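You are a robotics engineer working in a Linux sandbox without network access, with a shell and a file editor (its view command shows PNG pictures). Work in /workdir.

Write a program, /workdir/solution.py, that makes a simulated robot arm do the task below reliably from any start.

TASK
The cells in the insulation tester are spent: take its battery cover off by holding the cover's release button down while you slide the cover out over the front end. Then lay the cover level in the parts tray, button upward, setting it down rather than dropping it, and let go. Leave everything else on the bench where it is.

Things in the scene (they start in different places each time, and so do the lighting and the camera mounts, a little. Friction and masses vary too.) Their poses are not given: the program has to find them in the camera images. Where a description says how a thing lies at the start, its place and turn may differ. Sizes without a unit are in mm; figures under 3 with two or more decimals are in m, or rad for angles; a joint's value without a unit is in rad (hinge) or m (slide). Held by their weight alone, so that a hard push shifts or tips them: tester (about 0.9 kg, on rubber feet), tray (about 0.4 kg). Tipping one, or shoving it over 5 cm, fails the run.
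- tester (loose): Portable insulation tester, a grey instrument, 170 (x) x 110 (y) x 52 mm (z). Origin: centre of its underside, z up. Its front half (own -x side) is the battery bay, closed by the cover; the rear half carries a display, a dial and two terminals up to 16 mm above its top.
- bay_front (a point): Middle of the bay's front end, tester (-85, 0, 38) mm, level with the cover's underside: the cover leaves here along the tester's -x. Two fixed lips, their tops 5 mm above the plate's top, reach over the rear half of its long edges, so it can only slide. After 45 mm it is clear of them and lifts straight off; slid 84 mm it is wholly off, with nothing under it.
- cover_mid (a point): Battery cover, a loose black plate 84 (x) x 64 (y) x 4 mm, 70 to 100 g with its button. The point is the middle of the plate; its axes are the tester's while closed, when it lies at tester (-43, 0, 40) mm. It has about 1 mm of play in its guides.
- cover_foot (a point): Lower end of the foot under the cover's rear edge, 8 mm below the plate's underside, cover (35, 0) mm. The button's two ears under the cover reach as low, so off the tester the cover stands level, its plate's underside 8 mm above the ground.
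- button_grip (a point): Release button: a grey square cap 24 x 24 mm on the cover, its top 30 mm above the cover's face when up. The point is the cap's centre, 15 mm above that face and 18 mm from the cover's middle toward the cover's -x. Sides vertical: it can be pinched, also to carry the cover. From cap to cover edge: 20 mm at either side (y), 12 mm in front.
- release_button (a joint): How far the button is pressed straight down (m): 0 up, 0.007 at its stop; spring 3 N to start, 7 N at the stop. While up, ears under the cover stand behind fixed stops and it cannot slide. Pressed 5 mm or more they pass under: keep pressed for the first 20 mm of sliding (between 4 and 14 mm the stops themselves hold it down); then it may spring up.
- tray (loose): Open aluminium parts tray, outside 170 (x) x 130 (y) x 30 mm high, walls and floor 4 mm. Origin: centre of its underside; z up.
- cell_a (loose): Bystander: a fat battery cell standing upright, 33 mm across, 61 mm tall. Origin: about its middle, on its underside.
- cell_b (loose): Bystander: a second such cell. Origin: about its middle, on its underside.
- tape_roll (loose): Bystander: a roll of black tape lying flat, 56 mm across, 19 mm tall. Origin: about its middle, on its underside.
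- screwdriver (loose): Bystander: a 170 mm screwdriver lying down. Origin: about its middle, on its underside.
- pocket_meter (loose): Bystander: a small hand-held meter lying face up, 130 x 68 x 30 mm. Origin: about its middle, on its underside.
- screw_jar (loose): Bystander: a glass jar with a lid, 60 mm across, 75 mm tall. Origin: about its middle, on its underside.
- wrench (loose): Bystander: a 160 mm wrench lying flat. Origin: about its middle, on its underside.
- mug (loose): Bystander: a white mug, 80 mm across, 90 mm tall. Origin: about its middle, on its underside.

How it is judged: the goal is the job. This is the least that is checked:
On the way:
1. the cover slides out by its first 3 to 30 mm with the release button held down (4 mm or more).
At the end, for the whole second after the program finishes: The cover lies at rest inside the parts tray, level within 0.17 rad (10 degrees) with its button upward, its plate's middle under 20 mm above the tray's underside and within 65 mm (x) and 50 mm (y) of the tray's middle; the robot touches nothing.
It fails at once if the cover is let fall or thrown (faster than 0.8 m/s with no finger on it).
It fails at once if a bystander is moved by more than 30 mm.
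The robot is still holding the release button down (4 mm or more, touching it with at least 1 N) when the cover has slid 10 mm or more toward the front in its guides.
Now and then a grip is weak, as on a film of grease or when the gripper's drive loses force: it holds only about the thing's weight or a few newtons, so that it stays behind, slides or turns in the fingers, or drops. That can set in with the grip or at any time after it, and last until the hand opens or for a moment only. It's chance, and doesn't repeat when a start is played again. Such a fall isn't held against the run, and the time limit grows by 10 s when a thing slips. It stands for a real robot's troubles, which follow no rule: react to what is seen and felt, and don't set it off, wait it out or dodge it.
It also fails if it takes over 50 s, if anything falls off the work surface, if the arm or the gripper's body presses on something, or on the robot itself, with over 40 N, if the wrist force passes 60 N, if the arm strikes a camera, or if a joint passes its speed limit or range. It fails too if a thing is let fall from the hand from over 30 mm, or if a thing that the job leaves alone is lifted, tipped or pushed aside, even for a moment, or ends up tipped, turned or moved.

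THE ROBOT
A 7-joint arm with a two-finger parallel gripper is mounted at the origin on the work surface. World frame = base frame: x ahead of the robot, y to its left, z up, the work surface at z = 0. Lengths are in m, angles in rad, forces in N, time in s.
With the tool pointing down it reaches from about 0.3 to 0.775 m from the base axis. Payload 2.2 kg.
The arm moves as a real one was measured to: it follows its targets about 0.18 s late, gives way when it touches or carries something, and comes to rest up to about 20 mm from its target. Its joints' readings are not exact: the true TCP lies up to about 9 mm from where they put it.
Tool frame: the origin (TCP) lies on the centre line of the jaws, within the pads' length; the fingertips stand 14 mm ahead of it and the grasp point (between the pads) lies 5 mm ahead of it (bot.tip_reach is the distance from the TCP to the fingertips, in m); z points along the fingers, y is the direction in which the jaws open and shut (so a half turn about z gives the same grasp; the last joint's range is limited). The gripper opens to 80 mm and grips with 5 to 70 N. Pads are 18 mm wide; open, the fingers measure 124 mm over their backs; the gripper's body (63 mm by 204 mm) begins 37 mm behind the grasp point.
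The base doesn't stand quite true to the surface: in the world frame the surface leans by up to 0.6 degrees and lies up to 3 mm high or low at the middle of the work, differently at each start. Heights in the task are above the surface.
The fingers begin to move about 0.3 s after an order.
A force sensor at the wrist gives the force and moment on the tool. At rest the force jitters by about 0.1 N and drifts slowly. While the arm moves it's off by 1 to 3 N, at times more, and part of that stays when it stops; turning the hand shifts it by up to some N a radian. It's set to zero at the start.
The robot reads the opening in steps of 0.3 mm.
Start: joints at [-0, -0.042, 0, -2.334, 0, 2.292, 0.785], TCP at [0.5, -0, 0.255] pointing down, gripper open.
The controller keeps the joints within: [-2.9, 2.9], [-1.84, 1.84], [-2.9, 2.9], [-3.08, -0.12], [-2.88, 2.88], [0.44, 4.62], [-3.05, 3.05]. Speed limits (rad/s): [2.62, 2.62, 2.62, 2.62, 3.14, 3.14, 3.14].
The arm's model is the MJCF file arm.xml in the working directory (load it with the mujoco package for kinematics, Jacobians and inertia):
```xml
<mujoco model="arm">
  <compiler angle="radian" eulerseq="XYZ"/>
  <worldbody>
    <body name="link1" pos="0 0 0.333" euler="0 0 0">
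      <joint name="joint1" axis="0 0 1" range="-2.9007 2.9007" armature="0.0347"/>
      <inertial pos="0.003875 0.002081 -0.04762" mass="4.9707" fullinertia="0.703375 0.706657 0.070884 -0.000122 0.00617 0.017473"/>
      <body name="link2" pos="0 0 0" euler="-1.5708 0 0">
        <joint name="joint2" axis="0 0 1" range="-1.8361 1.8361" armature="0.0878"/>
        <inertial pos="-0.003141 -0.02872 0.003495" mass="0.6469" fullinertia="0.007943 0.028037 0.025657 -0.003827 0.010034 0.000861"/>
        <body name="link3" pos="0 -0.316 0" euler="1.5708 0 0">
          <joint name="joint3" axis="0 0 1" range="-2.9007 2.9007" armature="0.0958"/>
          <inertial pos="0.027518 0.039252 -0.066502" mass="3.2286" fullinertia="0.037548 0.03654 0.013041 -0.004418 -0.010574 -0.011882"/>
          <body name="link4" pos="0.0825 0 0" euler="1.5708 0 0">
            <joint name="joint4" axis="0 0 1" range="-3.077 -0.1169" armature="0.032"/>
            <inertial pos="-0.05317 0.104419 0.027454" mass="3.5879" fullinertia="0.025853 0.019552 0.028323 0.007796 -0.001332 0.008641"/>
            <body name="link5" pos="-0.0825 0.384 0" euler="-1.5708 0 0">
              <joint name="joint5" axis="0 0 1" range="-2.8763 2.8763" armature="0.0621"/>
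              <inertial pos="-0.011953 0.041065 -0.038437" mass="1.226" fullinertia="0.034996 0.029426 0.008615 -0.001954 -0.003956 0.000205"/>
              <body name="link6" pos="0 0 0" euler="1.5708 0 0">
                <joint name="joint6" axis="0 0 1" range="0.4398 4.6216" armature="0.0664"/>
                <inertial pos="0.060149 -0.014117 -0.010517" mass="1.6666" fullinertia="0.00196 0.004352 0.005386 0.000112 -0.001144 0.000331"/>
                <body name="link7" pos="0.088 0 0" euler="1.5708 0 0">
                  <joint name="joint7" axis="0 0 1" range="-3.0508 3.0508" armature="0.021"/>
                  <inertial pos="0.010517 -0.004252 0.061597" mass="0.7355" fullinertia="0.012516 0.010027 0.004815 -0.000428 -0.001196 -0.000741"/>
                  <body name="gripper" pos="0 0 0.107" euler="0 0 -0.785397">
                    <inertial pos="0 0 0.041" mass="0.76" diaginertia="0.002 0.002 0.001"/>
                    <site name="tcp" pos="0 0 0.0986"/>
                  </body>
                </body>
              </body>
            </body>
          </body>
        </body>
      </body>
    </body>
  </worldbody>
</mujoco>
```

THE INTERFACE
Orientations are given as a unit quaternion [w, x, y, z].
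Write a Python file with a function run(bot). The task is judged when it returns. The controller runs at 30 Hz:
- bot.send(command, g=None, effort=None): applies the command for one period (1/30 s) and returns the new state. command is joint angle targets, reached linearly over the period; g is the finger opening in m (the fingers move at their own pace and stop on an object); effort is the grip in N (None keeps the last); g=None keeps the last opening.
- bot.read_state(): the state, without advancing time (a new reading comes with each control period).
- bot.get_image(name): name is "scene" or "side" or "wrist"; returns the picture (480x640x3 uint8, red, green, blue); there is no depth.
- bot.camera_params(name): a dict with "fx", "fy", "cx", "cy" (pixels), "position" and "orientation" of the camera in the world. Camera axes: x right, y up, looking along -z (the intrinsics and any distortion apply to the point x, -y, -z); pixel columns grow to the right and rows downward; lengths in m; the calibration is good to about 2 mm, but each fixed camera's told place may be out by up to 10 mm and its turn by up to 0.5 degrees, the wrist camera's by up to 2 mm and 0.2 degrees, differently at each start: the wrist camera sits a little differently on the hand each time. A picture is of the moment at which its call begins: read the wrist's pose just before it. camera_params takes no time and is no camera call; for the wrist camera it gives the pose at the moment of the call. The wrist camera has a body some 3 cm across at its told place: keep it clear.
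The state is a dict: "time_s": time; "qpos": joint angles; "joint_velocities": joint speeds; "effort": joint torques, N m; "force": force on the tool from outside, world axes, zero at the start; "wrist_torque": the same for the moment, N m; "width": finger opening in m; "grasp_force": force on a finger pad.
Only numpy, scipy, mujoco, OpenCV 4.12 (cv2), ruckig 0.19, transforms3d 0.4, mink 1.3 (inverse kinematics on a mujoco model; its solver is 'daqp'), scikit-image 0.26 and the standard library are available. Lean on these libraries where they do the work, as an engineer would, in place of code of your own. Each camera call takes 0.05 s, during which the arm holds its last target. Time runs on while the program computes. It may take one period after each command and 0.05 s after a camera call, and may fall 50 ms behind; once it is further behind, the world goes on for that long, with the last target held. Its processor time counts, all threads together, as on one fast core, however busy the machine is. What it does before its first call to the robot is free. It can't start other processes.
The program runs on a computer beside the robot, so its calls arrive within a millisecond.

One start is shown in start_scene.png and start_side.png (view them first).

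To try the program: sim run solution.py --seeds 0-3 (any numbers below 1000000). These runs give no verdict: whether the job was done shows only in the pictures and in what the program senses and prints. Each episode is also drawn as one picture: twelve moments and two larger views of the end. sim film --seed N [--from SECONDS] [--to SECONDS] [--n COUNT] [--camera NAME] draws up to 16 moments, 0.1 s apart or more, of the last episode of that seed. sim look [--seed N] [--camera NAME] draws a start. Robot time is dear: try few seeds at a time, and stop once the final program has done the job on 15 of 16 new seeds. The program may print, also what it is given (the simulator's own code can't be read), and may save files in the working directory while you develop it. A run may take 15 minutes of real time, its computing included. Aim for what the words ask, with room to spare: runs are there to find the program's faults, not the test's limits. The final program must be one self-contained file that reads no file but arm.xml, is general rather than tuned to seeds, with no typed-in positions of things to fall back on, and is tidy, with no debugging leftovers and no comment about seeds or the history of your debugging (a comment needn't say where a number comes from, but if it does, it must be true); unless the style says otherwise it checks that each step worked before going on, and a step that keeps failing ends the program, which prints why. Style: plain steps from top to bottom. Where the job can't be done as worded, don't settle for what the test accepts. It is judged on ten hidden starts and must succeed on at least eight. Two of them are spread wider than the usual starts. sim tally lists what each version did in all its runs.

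View /workdir/start_scene.png

View /workdir/start_side.png

```bash
cd /workdir; ls -la; sim --help; sim run --help; sim look --help; sim film --help; nproc
```

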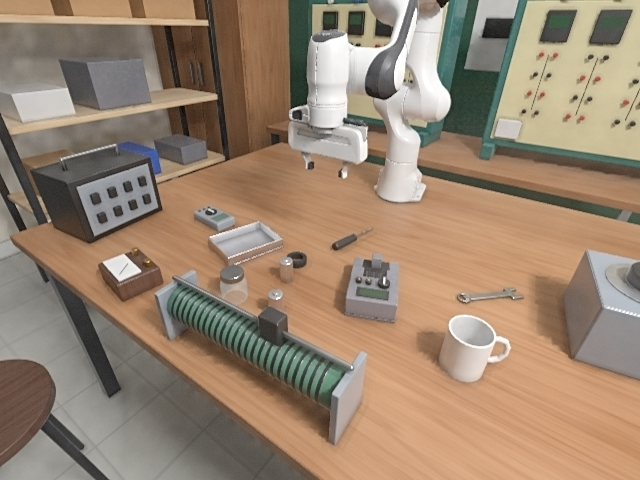

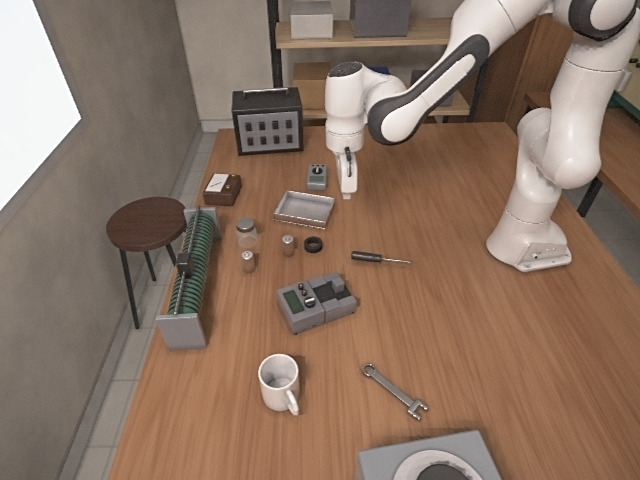

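```text
total 832
drwxr-xr-x  3 agent agent   4096 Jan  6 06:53 .
drwxr-xr-x 23 root  root    4096 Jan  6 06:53 ..
-rw-r--r--  1 agent agent   2541 Jan  1  1970 arm.xml
drwxr-xr-x  2 agent agent   4096 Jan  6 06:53 pics
-rw-r--r--  1 agent agent 433626 Jan  1  1970 start_scene.png
-rw-r--r--  1 agent agent 399724 Jan  1  1970 start_side.png
usage: sim [-h] {run,look,film,tally} ...

positional arguments:
  {run,look,film,tally}

options:
  -h, --help            show this help message and exit
usage: sim run [-h] [--seeds SEEDS] [--film] program

positional arguments:
  program

options:
  -h, --help     show this help message and exit
  --seeds SEEDS
  --film
usage: sim look [-h] [--seed SEED] [--camera CAMERA]

options:
  -h, --help       show this help message and exit
  --seed SEED
  --camera CAMERA
usage: sim film [-h] [--seed SEED] [--from START] [--to STOP] [--n N]
                [--camera CAMERA]

options:
  -h, --help       show this help message and exit
  --seed SEED
  --from START
  --to STOP
  --n N
  --camera CAMERA
4
```

```bash
cd /workdir; for s in 0 1 2 3 4 5; do sim look --seed $s; done; sim look --seed 0 --camera wrist; ls pics; sim tally
```

```text
picture: /workdir/pics/look_1.png
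picture: /workdir/pics/look_2.png
picture: /workdir/pics/look_3.png
picture: /workdir/pics/look_4.png
picture: /workdir/pics/look_5.png
picture: /workdir/pics/look_6.png
picture: /workdir/pics/look_7.png
look_1.png
look_2.png
look_3.png
look_4.png
look_5.png
look_6.png
look_7.png
no runs yet
```

View /workdir/pics/look_1.png

View /workdir/pics/look_7.png

```bash
cd /workdir; python -c "
import cv2,numpy as np
im=[cv2.imread(f'pics/look_{i}.png') for i in range(1,7)]
print([i.shape for i in im])
cv2.imwrite('m.png',np.vstack([np.hstack(im[:3]),np.hstack(im[3:])]))"
```

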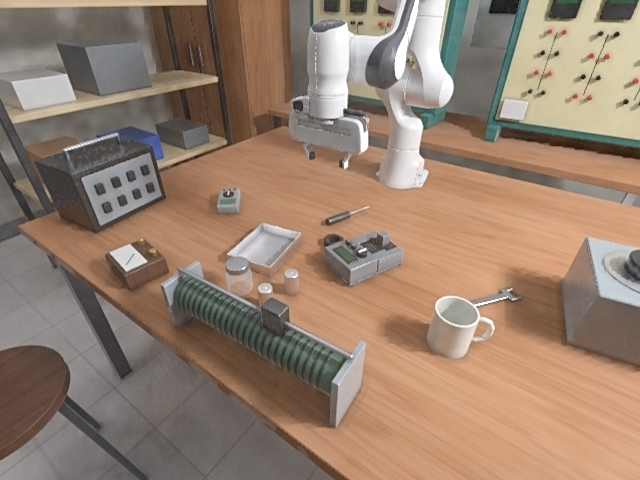

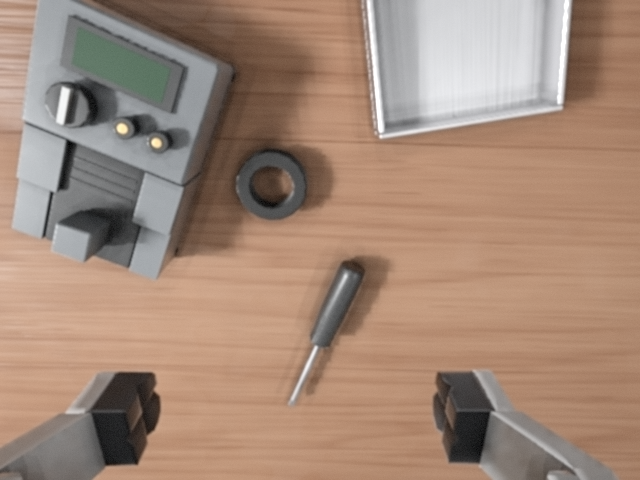

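```text
[(480, 640, 3), (480, 640, 3), (480, 640, 3), (480, 640, 3), (480, 640, 3), (480, 640, 3)]
```

View /workdir/m.png

```bash
cd /workdir; for s in 1 2 3 4 5 6 7 8 9 10 11 12; do sim look --seed $s --camera side; done >/dev/null; python -c "
import cv2,numpy as np
im=[cv2.imread(f'pics/look_{i}.png')[100:460,120:600] for i in range(8,20)]
cv2.imwrite('m2.png',np.vstack([np.hstack(im[k:k+4]) for k in (0,4,8)]))"
```

View /workdir/m2.png

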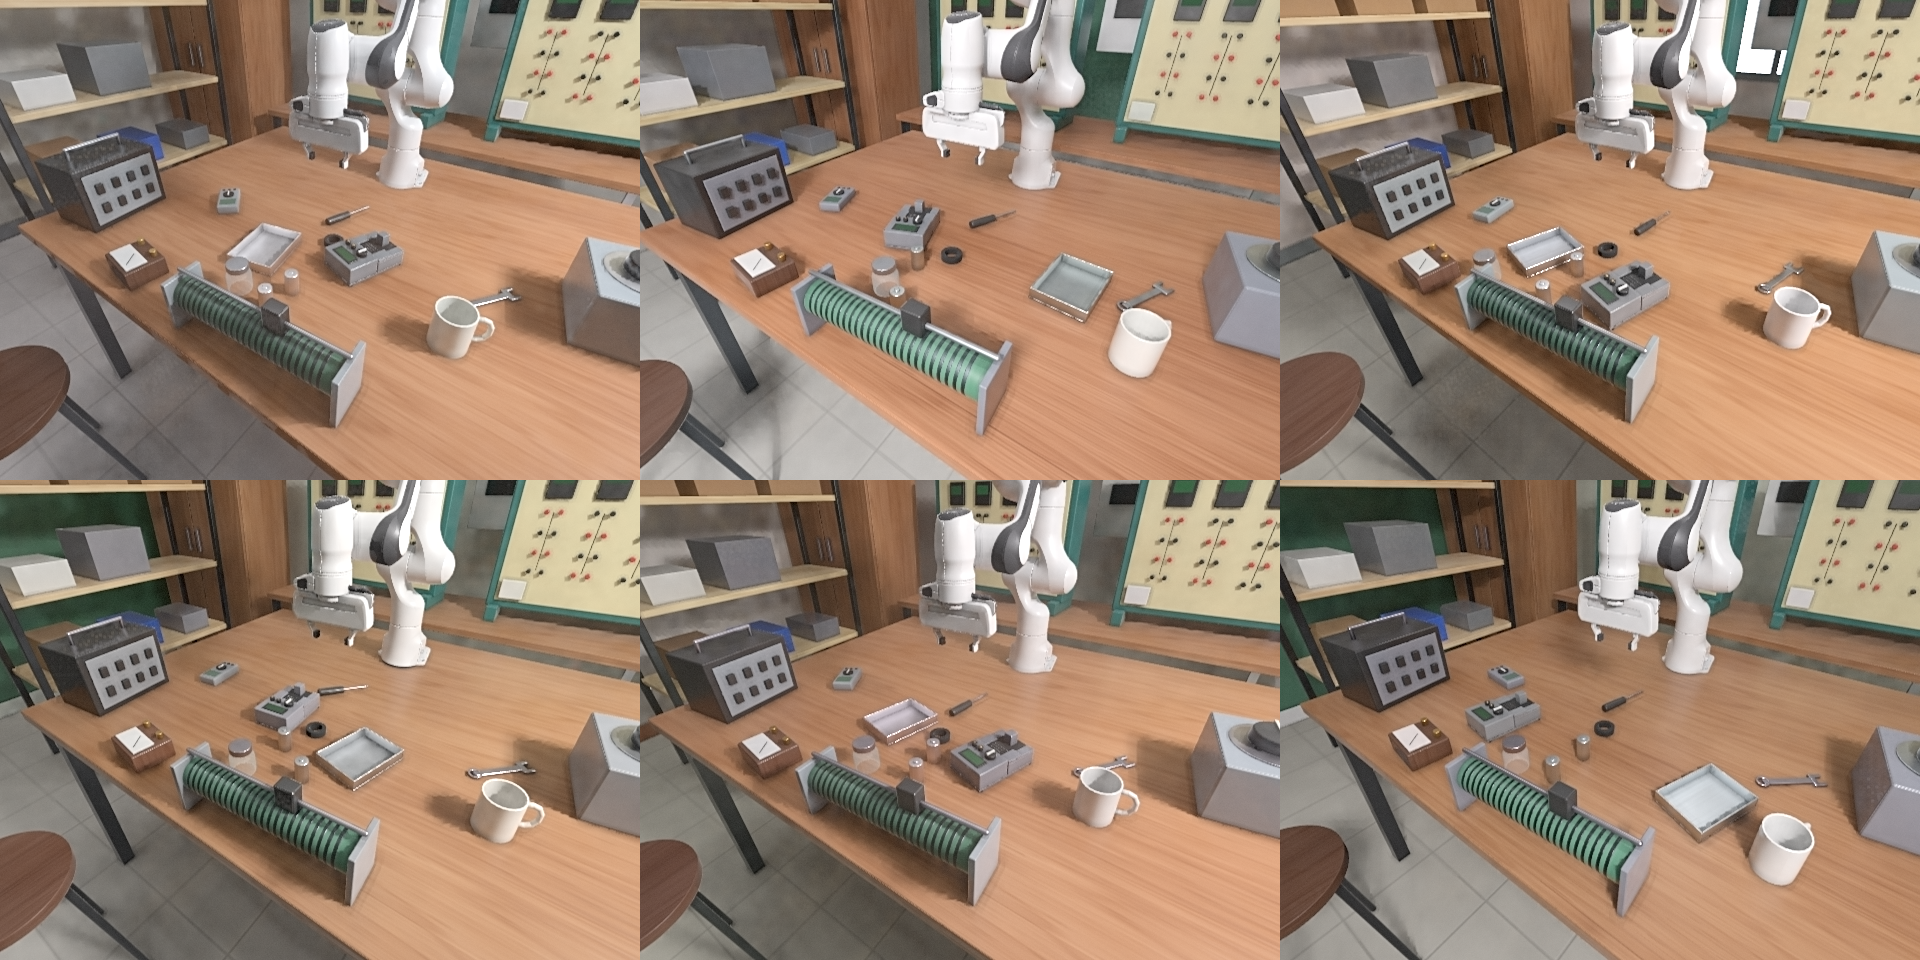

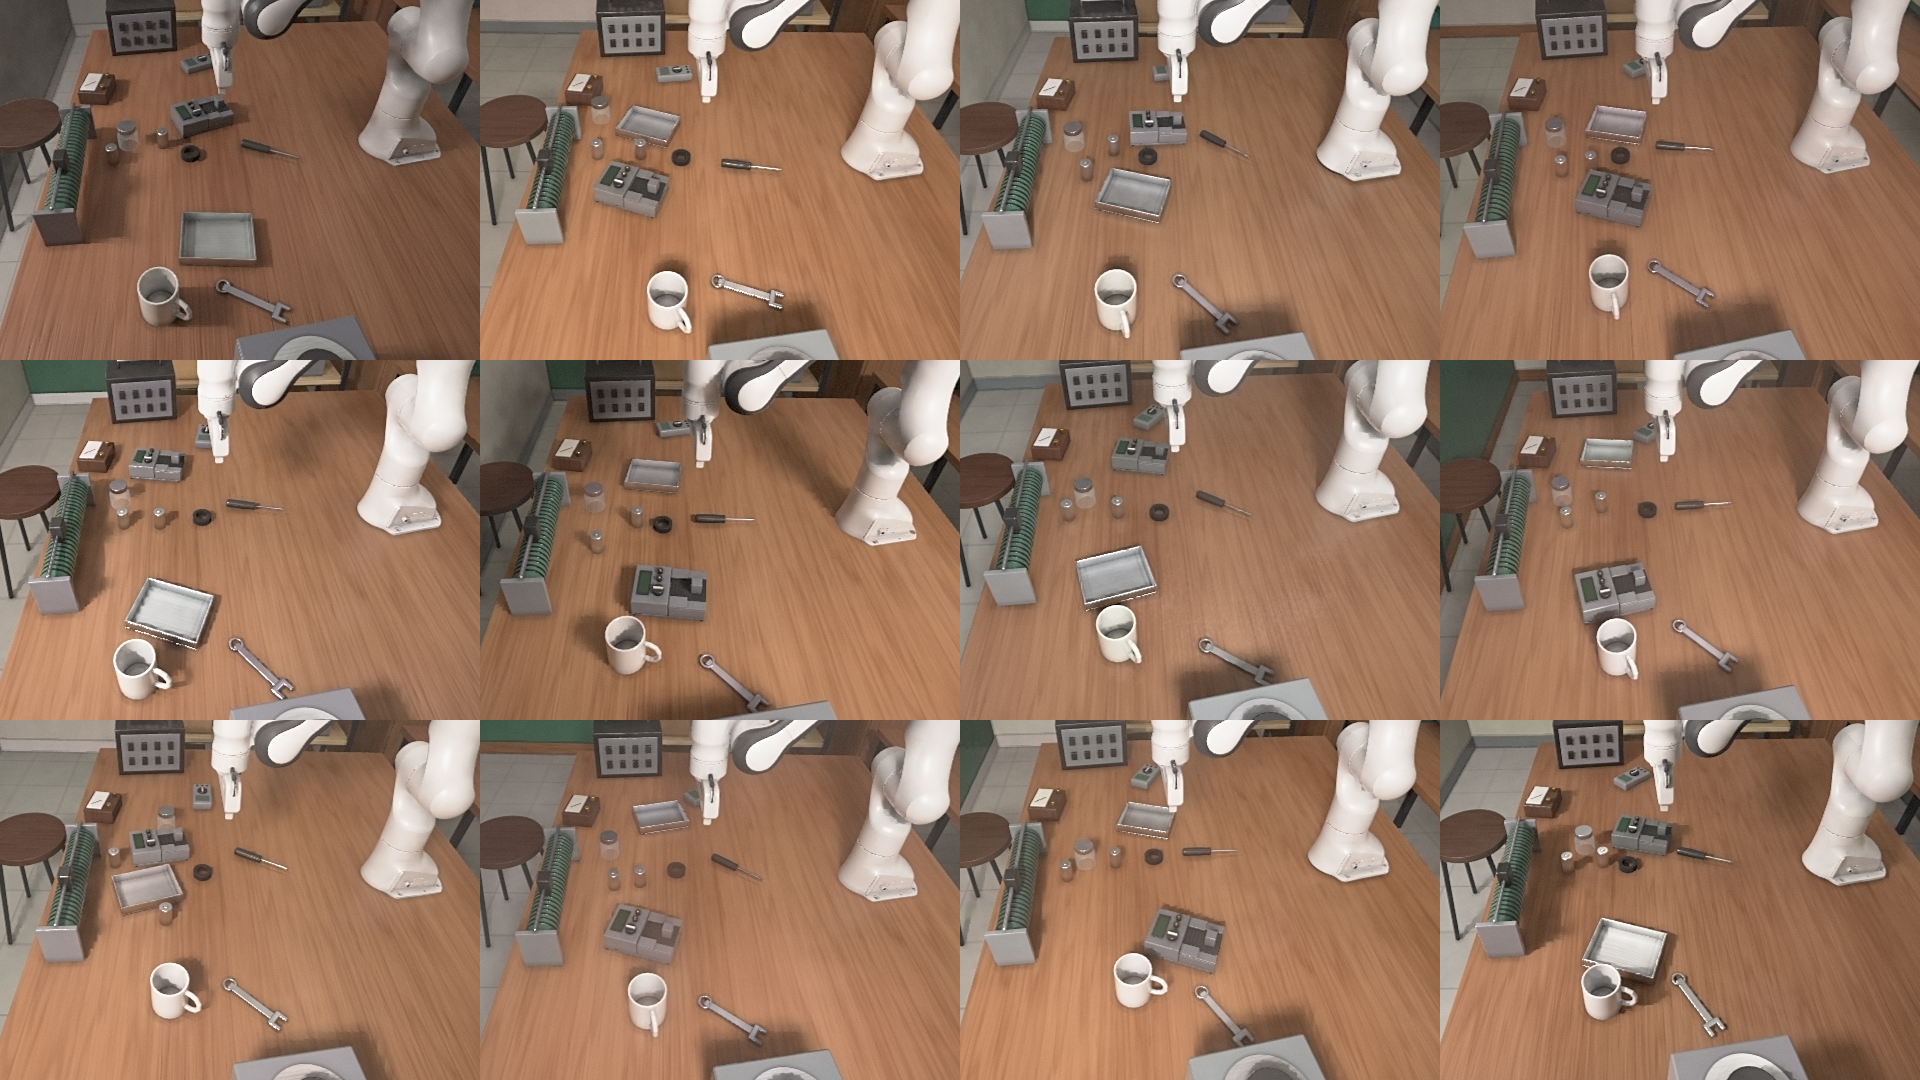

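```bash
cd /workdir; mkdir -p data; cat > ex1.py <<'E'
import numpy as np, mujoco, pickle, time, os
from scipy.spatial.transform import Rotation as Rot
m=mujoco.MjModel.from_xml_path('arm.xml'); d=mujoco.MjData(m)
Q0=np.array([0,-0.042,0,-2.334,0,2.292,0.785])
def fk(q):
    d.qpos[:]=q; mujoco.mj_kinematics(m,d); mujoco.mj_comPos(m,d)
    return d.site_xpos[0].copy(), d.site_xmat[0].reshape(3,3).copy()
def ik(p,R,q):
    q=q.copy()
    for i in range(30):
        a,B=fk(q); e=np.r_[p-a,Rot.from_matrix(R@B.T).as_rotvec()]
        J=np.zeros((6,7)); mujoco.mj_jacSite(m,d,J[:3],J[3:],0)
        q+=J.T@np.linalg.solve(J@J.T+1e-4*np.eye(6),e)
    return q
def down(y): return Rot.from_euler('z',y).as_matrix()@np.diag([1,-1,-1.])
def run(bot):
    s=bot.read_state(); print(s, bot.tip_reach)
    q=np.array(s['qpos']); log=[]; shots=[]
    p,R=fk(q); print(p,R)
    def shot(n):
        s=bot.read_state(); c=bot.camera_params(n); im=bot.get_image(n); shots.append((n,s,c,im))
        if n=='wrist':
            p,R=fk(s['qpos']); Rc=Rot.from_quat(np.roll(c['orientation'],-1)).as_matrix()
            print('cam in tool',(R.T@(np.array(c['position'])-p)).round(4),Rot.from_matrix(R.T@Rc).as_euler('xyz',degrees=True).round(2))
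    for n in ('scene','side','wrist'): print(bot.camera_params(n)); shot(n)
    for P in ([.5,0,.45],[.52,.17,.36],[.52,-.17,.36],[.52,-.17,.2],[.52,.17,.2]):
        q1=ik(np.array(P),down(0),q); N=45
        for i in range(N+18):
            t=min(1,(i+1)/N); t=t**3*(10-15*t+6*t*t)
            c=q+(q1-q)*t; s=bot.send(c); log.append((c,s))
        q=q1; p,R=fk(s['qpos'])
        print(P,(p-P).round(4),Rot.from_matrix(R@down(0).T).as_rotvec().round(3),(s['qpos']-q).round(3),np.round(s['force'],2))
        shot('wrist')
    pickle.dump((shots,log),open(f'data/ex1_{len(os.listdir("data"))}.pkl','wb'))
E
sim run ex1.py --seeds 0-1; ls data
```

```text
seed 0: ran (12.2 s)
  peaks (forces smoothed over 0.04 s; joint_speed as a share of its limit): {'wrist_N': 1.5, 'joint_speed': 0.26}
  printed:
    {'time_s': 0.0, 'qpos': array([-1.02690376e-04, -3.84234204e-02,  1.05135354e-04, -2.33478571e+00,
           -1.08321823e-07,  2.29259722e+00,  7.85404986e-01]), 'joint_velocities': array([-6.78187269e-04, -1.99669657e-04, -7.75764899e-04, -8.96115971e-05,
            2.42158099e-04,  7.36263426e-04,  3.52392643e-05]), 'effort': array([ -0.15614235, -27.33158452,  -0.18732171,  21.08455943,
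             0.47334976,   2.36933018,   0.039609  ]), 'force': array([0., 0., 0.]), 'wrist_torque': array([-0.00151885, -0.00098245, -0.0022846 ]), 'grasp_force': 0.0, 'width': 0.08064} 0.0136
    [4.99548801e-01 4.36015350e-06 2.52919638e-01] [[ 9.99992912e-01 -5.27795276e-06 -3.76506288e-03]
     [-5.26590031e-06 -1.00000000e+00  3.21104053e-06]
     [-3.76506290e-03 -3.19119132e-06 -9.99992912e-01]]
    {'fx': 350.8130972921288, 'fy': 350.8130972921288, 'cx': 316.6275634899963, 'cy': 240.97791821950227, 'position': array([1.17864688, 0.45095011, 0.57978247]), 'orientation': array([0.40415352, 0.21891459, 0.40757325, 0.78906297])}
    {'fx': 414.23636271657807, 'fy': 414.23636271657807, 'cx': 306.79440707477625, 'cy': 239.64621602729474, 'position': array([0.59565644, 0.87366255, 0.81573169]), 'orientation': array([-0.00478573,  0.00837024,  0.41210634,  0.91108474])}
    {'fx': 395.13759709807834, 'fy': 395.13759709807834, 'cx': 319.8566298550122, 'cy': 243.98121969478547, 'position': array([ 0.58033913, -0.00897646,  0.33128691]), 'orientation': array([ 0.6945149 , -0.13342845,  0.13397193, -0.69418832])}
    cam in tool [ 0.0805  0.009  -0.0787] [ 1.5842e+02 -5.0000e-02  8.9980e+01]
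    [0.5, 0, 0.45] [ 0.0021  0.     -0.0083] [-0.    -0.008 -0.   ] [ 0.     0.002 -0.    -0.021 -0.     0.031  0.   ] [-0.02  0.21 -0.38]
    cam in tool [ 0.0805  0.009  -0.0787] [ 1.5842e+02 -5.0000e-02  8.9980e+01]
    [0.52, 0.17, 0.36] [-0.0003 -0.0017 -0.0027] [-0.006  0.011  0.019] [ 0.004  0.007 -0.005  0.003 -0.005 -0.01  -0.019] [-0.21  0.12  0.04]
    cam in tool [ 0.0805  0.009  -0.0787] [ 1.5842e+02 -5.0000e-02  8.9980e+01]
    [0.52, -0.17, 0.36] [-0.0002  0.001  -0.0026] [ 0.005  0.01  -0.022] [ 0.004  0.007 -0.003  0.003  0.003 -0.008  0.021] [-0.07  0.1  -0.12]
    cam in tool [ 0.0805  0.009  -0.0787] [ 1.5842e+02 -5.0000e-02  8.9980e+01]
    [0.52, -0.17, 0.2] [-0.0005 -0.0005 -0.0032] [-0.015  0.018 -0.013] [ 0.007  0.01  -0.004  0.007 -0.025 -0.009  0.034] [-0.02 -0.01  0.05]
    cam in tool [ 0.0805  0.009  -0.0787] [ 1.5842e+02 -5.0000e-02  8.9980e+01]
    [0.52, 0.17, 0.2] [-0.001   0.0027 -0.0035] [0.009 0.015 0.014] [ 0.009  0.01  -0.006  0.007  0.019 -0.008 -0.026] [-0.12  0.09 -0.02]
    cam in tool [ 0.0805  0.009  -0.0787] [ 1.5842e+02 -5.0000e-02  8.9980e+01]
seed 1: ran (12.2 s)
  peaks (forces smoothed over 0.04 s; joint_speed as a share of its limit): {'wrist_N': 1.48, 'joint_speed': 0.26}
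  printed:
    {'time_s': 0.0, 'qpos': array([-9.94183860e-05, -3.84230302e-02,  1.00532805e-04, -2.33479010e+00,
            8.49304084e-07,  2.29260825e+00,  7.85398856e-01]), 'joint_velocities': array([-5.65377103e-04, -9.86454528e-06,  6.75450602e-04,  2.13548051e-04,
            4.80624771e-04,  4.88579428e-04,  2.81668741e-04]), 'effort': array([ 5.86373876e-04, -2.71435635e+01, -2.35762737e-02,  2.11799812e+01,
            4.80811939e-01,  2.38630327e+00,  3.91580379e-02]), 'force': array([0., 0., 0.]), 'wrist_torque': array([ 0.00225446, -0.00515811,  0.00152608]), 'grasp_force': 0.0, 'width': 0.08064} 0.0136
    [4.99549288e-01 3.80343717e-06 2.52918518e-01] [[ 9.99992936e-01 -1.11134674e-06 -3.75881617e-03]
     [-1.09589939e-06 -1.00000000e+00  4.11168998e-06]
     [-3.75881618e-03 -4.10754164e-06 -9.99992936e-01]]
    {'fx': 350.8130972921288, 'fy': 350.8130972921288, 'cx': 316.6275634899963, 'cy': 240.97791821950227, 'position': array([1.18744909, 0.43421468, 0.52721672]), 'orientation': array([0.41517066, 0.23049444, 0.41561973, 0.7757357 ])}
    {'fx': 414.23636271657807, 'fy': 414.23636271657807, 'cx': 306.79440707477625, 'cy': 239.64621602729474, 'position': array([0.60200968, 0.892554  , 0.82242028]), 'orientation': array([0.01607274, 0.00365166, 0.41269191, 0.91072154])}
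    {'fx': 395.13759709807834, 'fy': 395.13759709807834, 'cx': 319.8566298550122, 'cy': 243.98121969478547, 'position': array([ 0.58033878, -0.00897649,  0.33128597]), 'orientation': array([ 0.69451523, -0.13342704,  0.13397062, -0.69418851])}
    cam in tool [ 0.0805  0.009  -0.0787] [ 1.5842e+02 -5.0000e-02  8.9980e+01]
    [0.5, 0, 0.45] [ 0.0021  0.     -0.0083] [-0.    -0.008 -0.   ] [ 0.     0.002  0.    -0.021 -0.     0.031  0.   ] [-0.   -0.01 -0.12]
    cam in tool [ 0.0805  0.009  -0.0787] [ 1.5842e+02 -5.0000e-02  8.9980e+01]
    [0.52, 0.17, 0.36] [-0.0003 -0.0017 -0.0027] [-0.006  0.011  0.019] [ 0.004  0.007 -0.005  0.004 -0.005 -0.01  -0.019] [-0.05  0.14  0.08]
    cam in tool [ 0.0805  0.009  -0.0787] [ 1.5842e+02 -5.0000e-02  8.9980e+01]
    [0.52, -0.17, 0.36] [-0.0002  0.001  -0.0026] [ 0.005  0.01  -0.022] [ 0.004  0.007 -0.003  0.003  0.003 -0.008  0.021] [ 0.04  0.07 -0.04]
    cam in tool [ 0.0805  0.009  -0.0787] [ 1.5842e+02 -5.0000e-02  8.9980e+01]
    [0.52, -0.17, 0.2] [-0.0005 -0.0005 -0.0032] [-0.015  0.018 -0.013] [ 0.007  0.01  -0.004  0.007 -0.025 -0.009  0.034] [0.02 0.13 0.12]
    cam in tool [ 0.0805  0.009  -0.0787] [ 1.5842e+02 -5.0000e-02  8.9980e+01]
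    [0.52, 0.17, 0.2] [-0.001   0.0027 -0.0035] [0.009 0.015 0.015] [ 0.009  0.01  -0.006  0.007  0.019 -0.008 -0.026] [0.08 0.16 0.03]
    cam in tool [ 0.0805  0.009  -0.0787] [ 1.5842e+02 -5.0000e-02  8.9980e+01]
seed 0 drawn, picture: /workdir/pics/film_2_0.png
seed 1 drawn, picture: /workdir/pics/film_2_1.png
2 run
ex1_0.pkl
ex1_1.pkl
```

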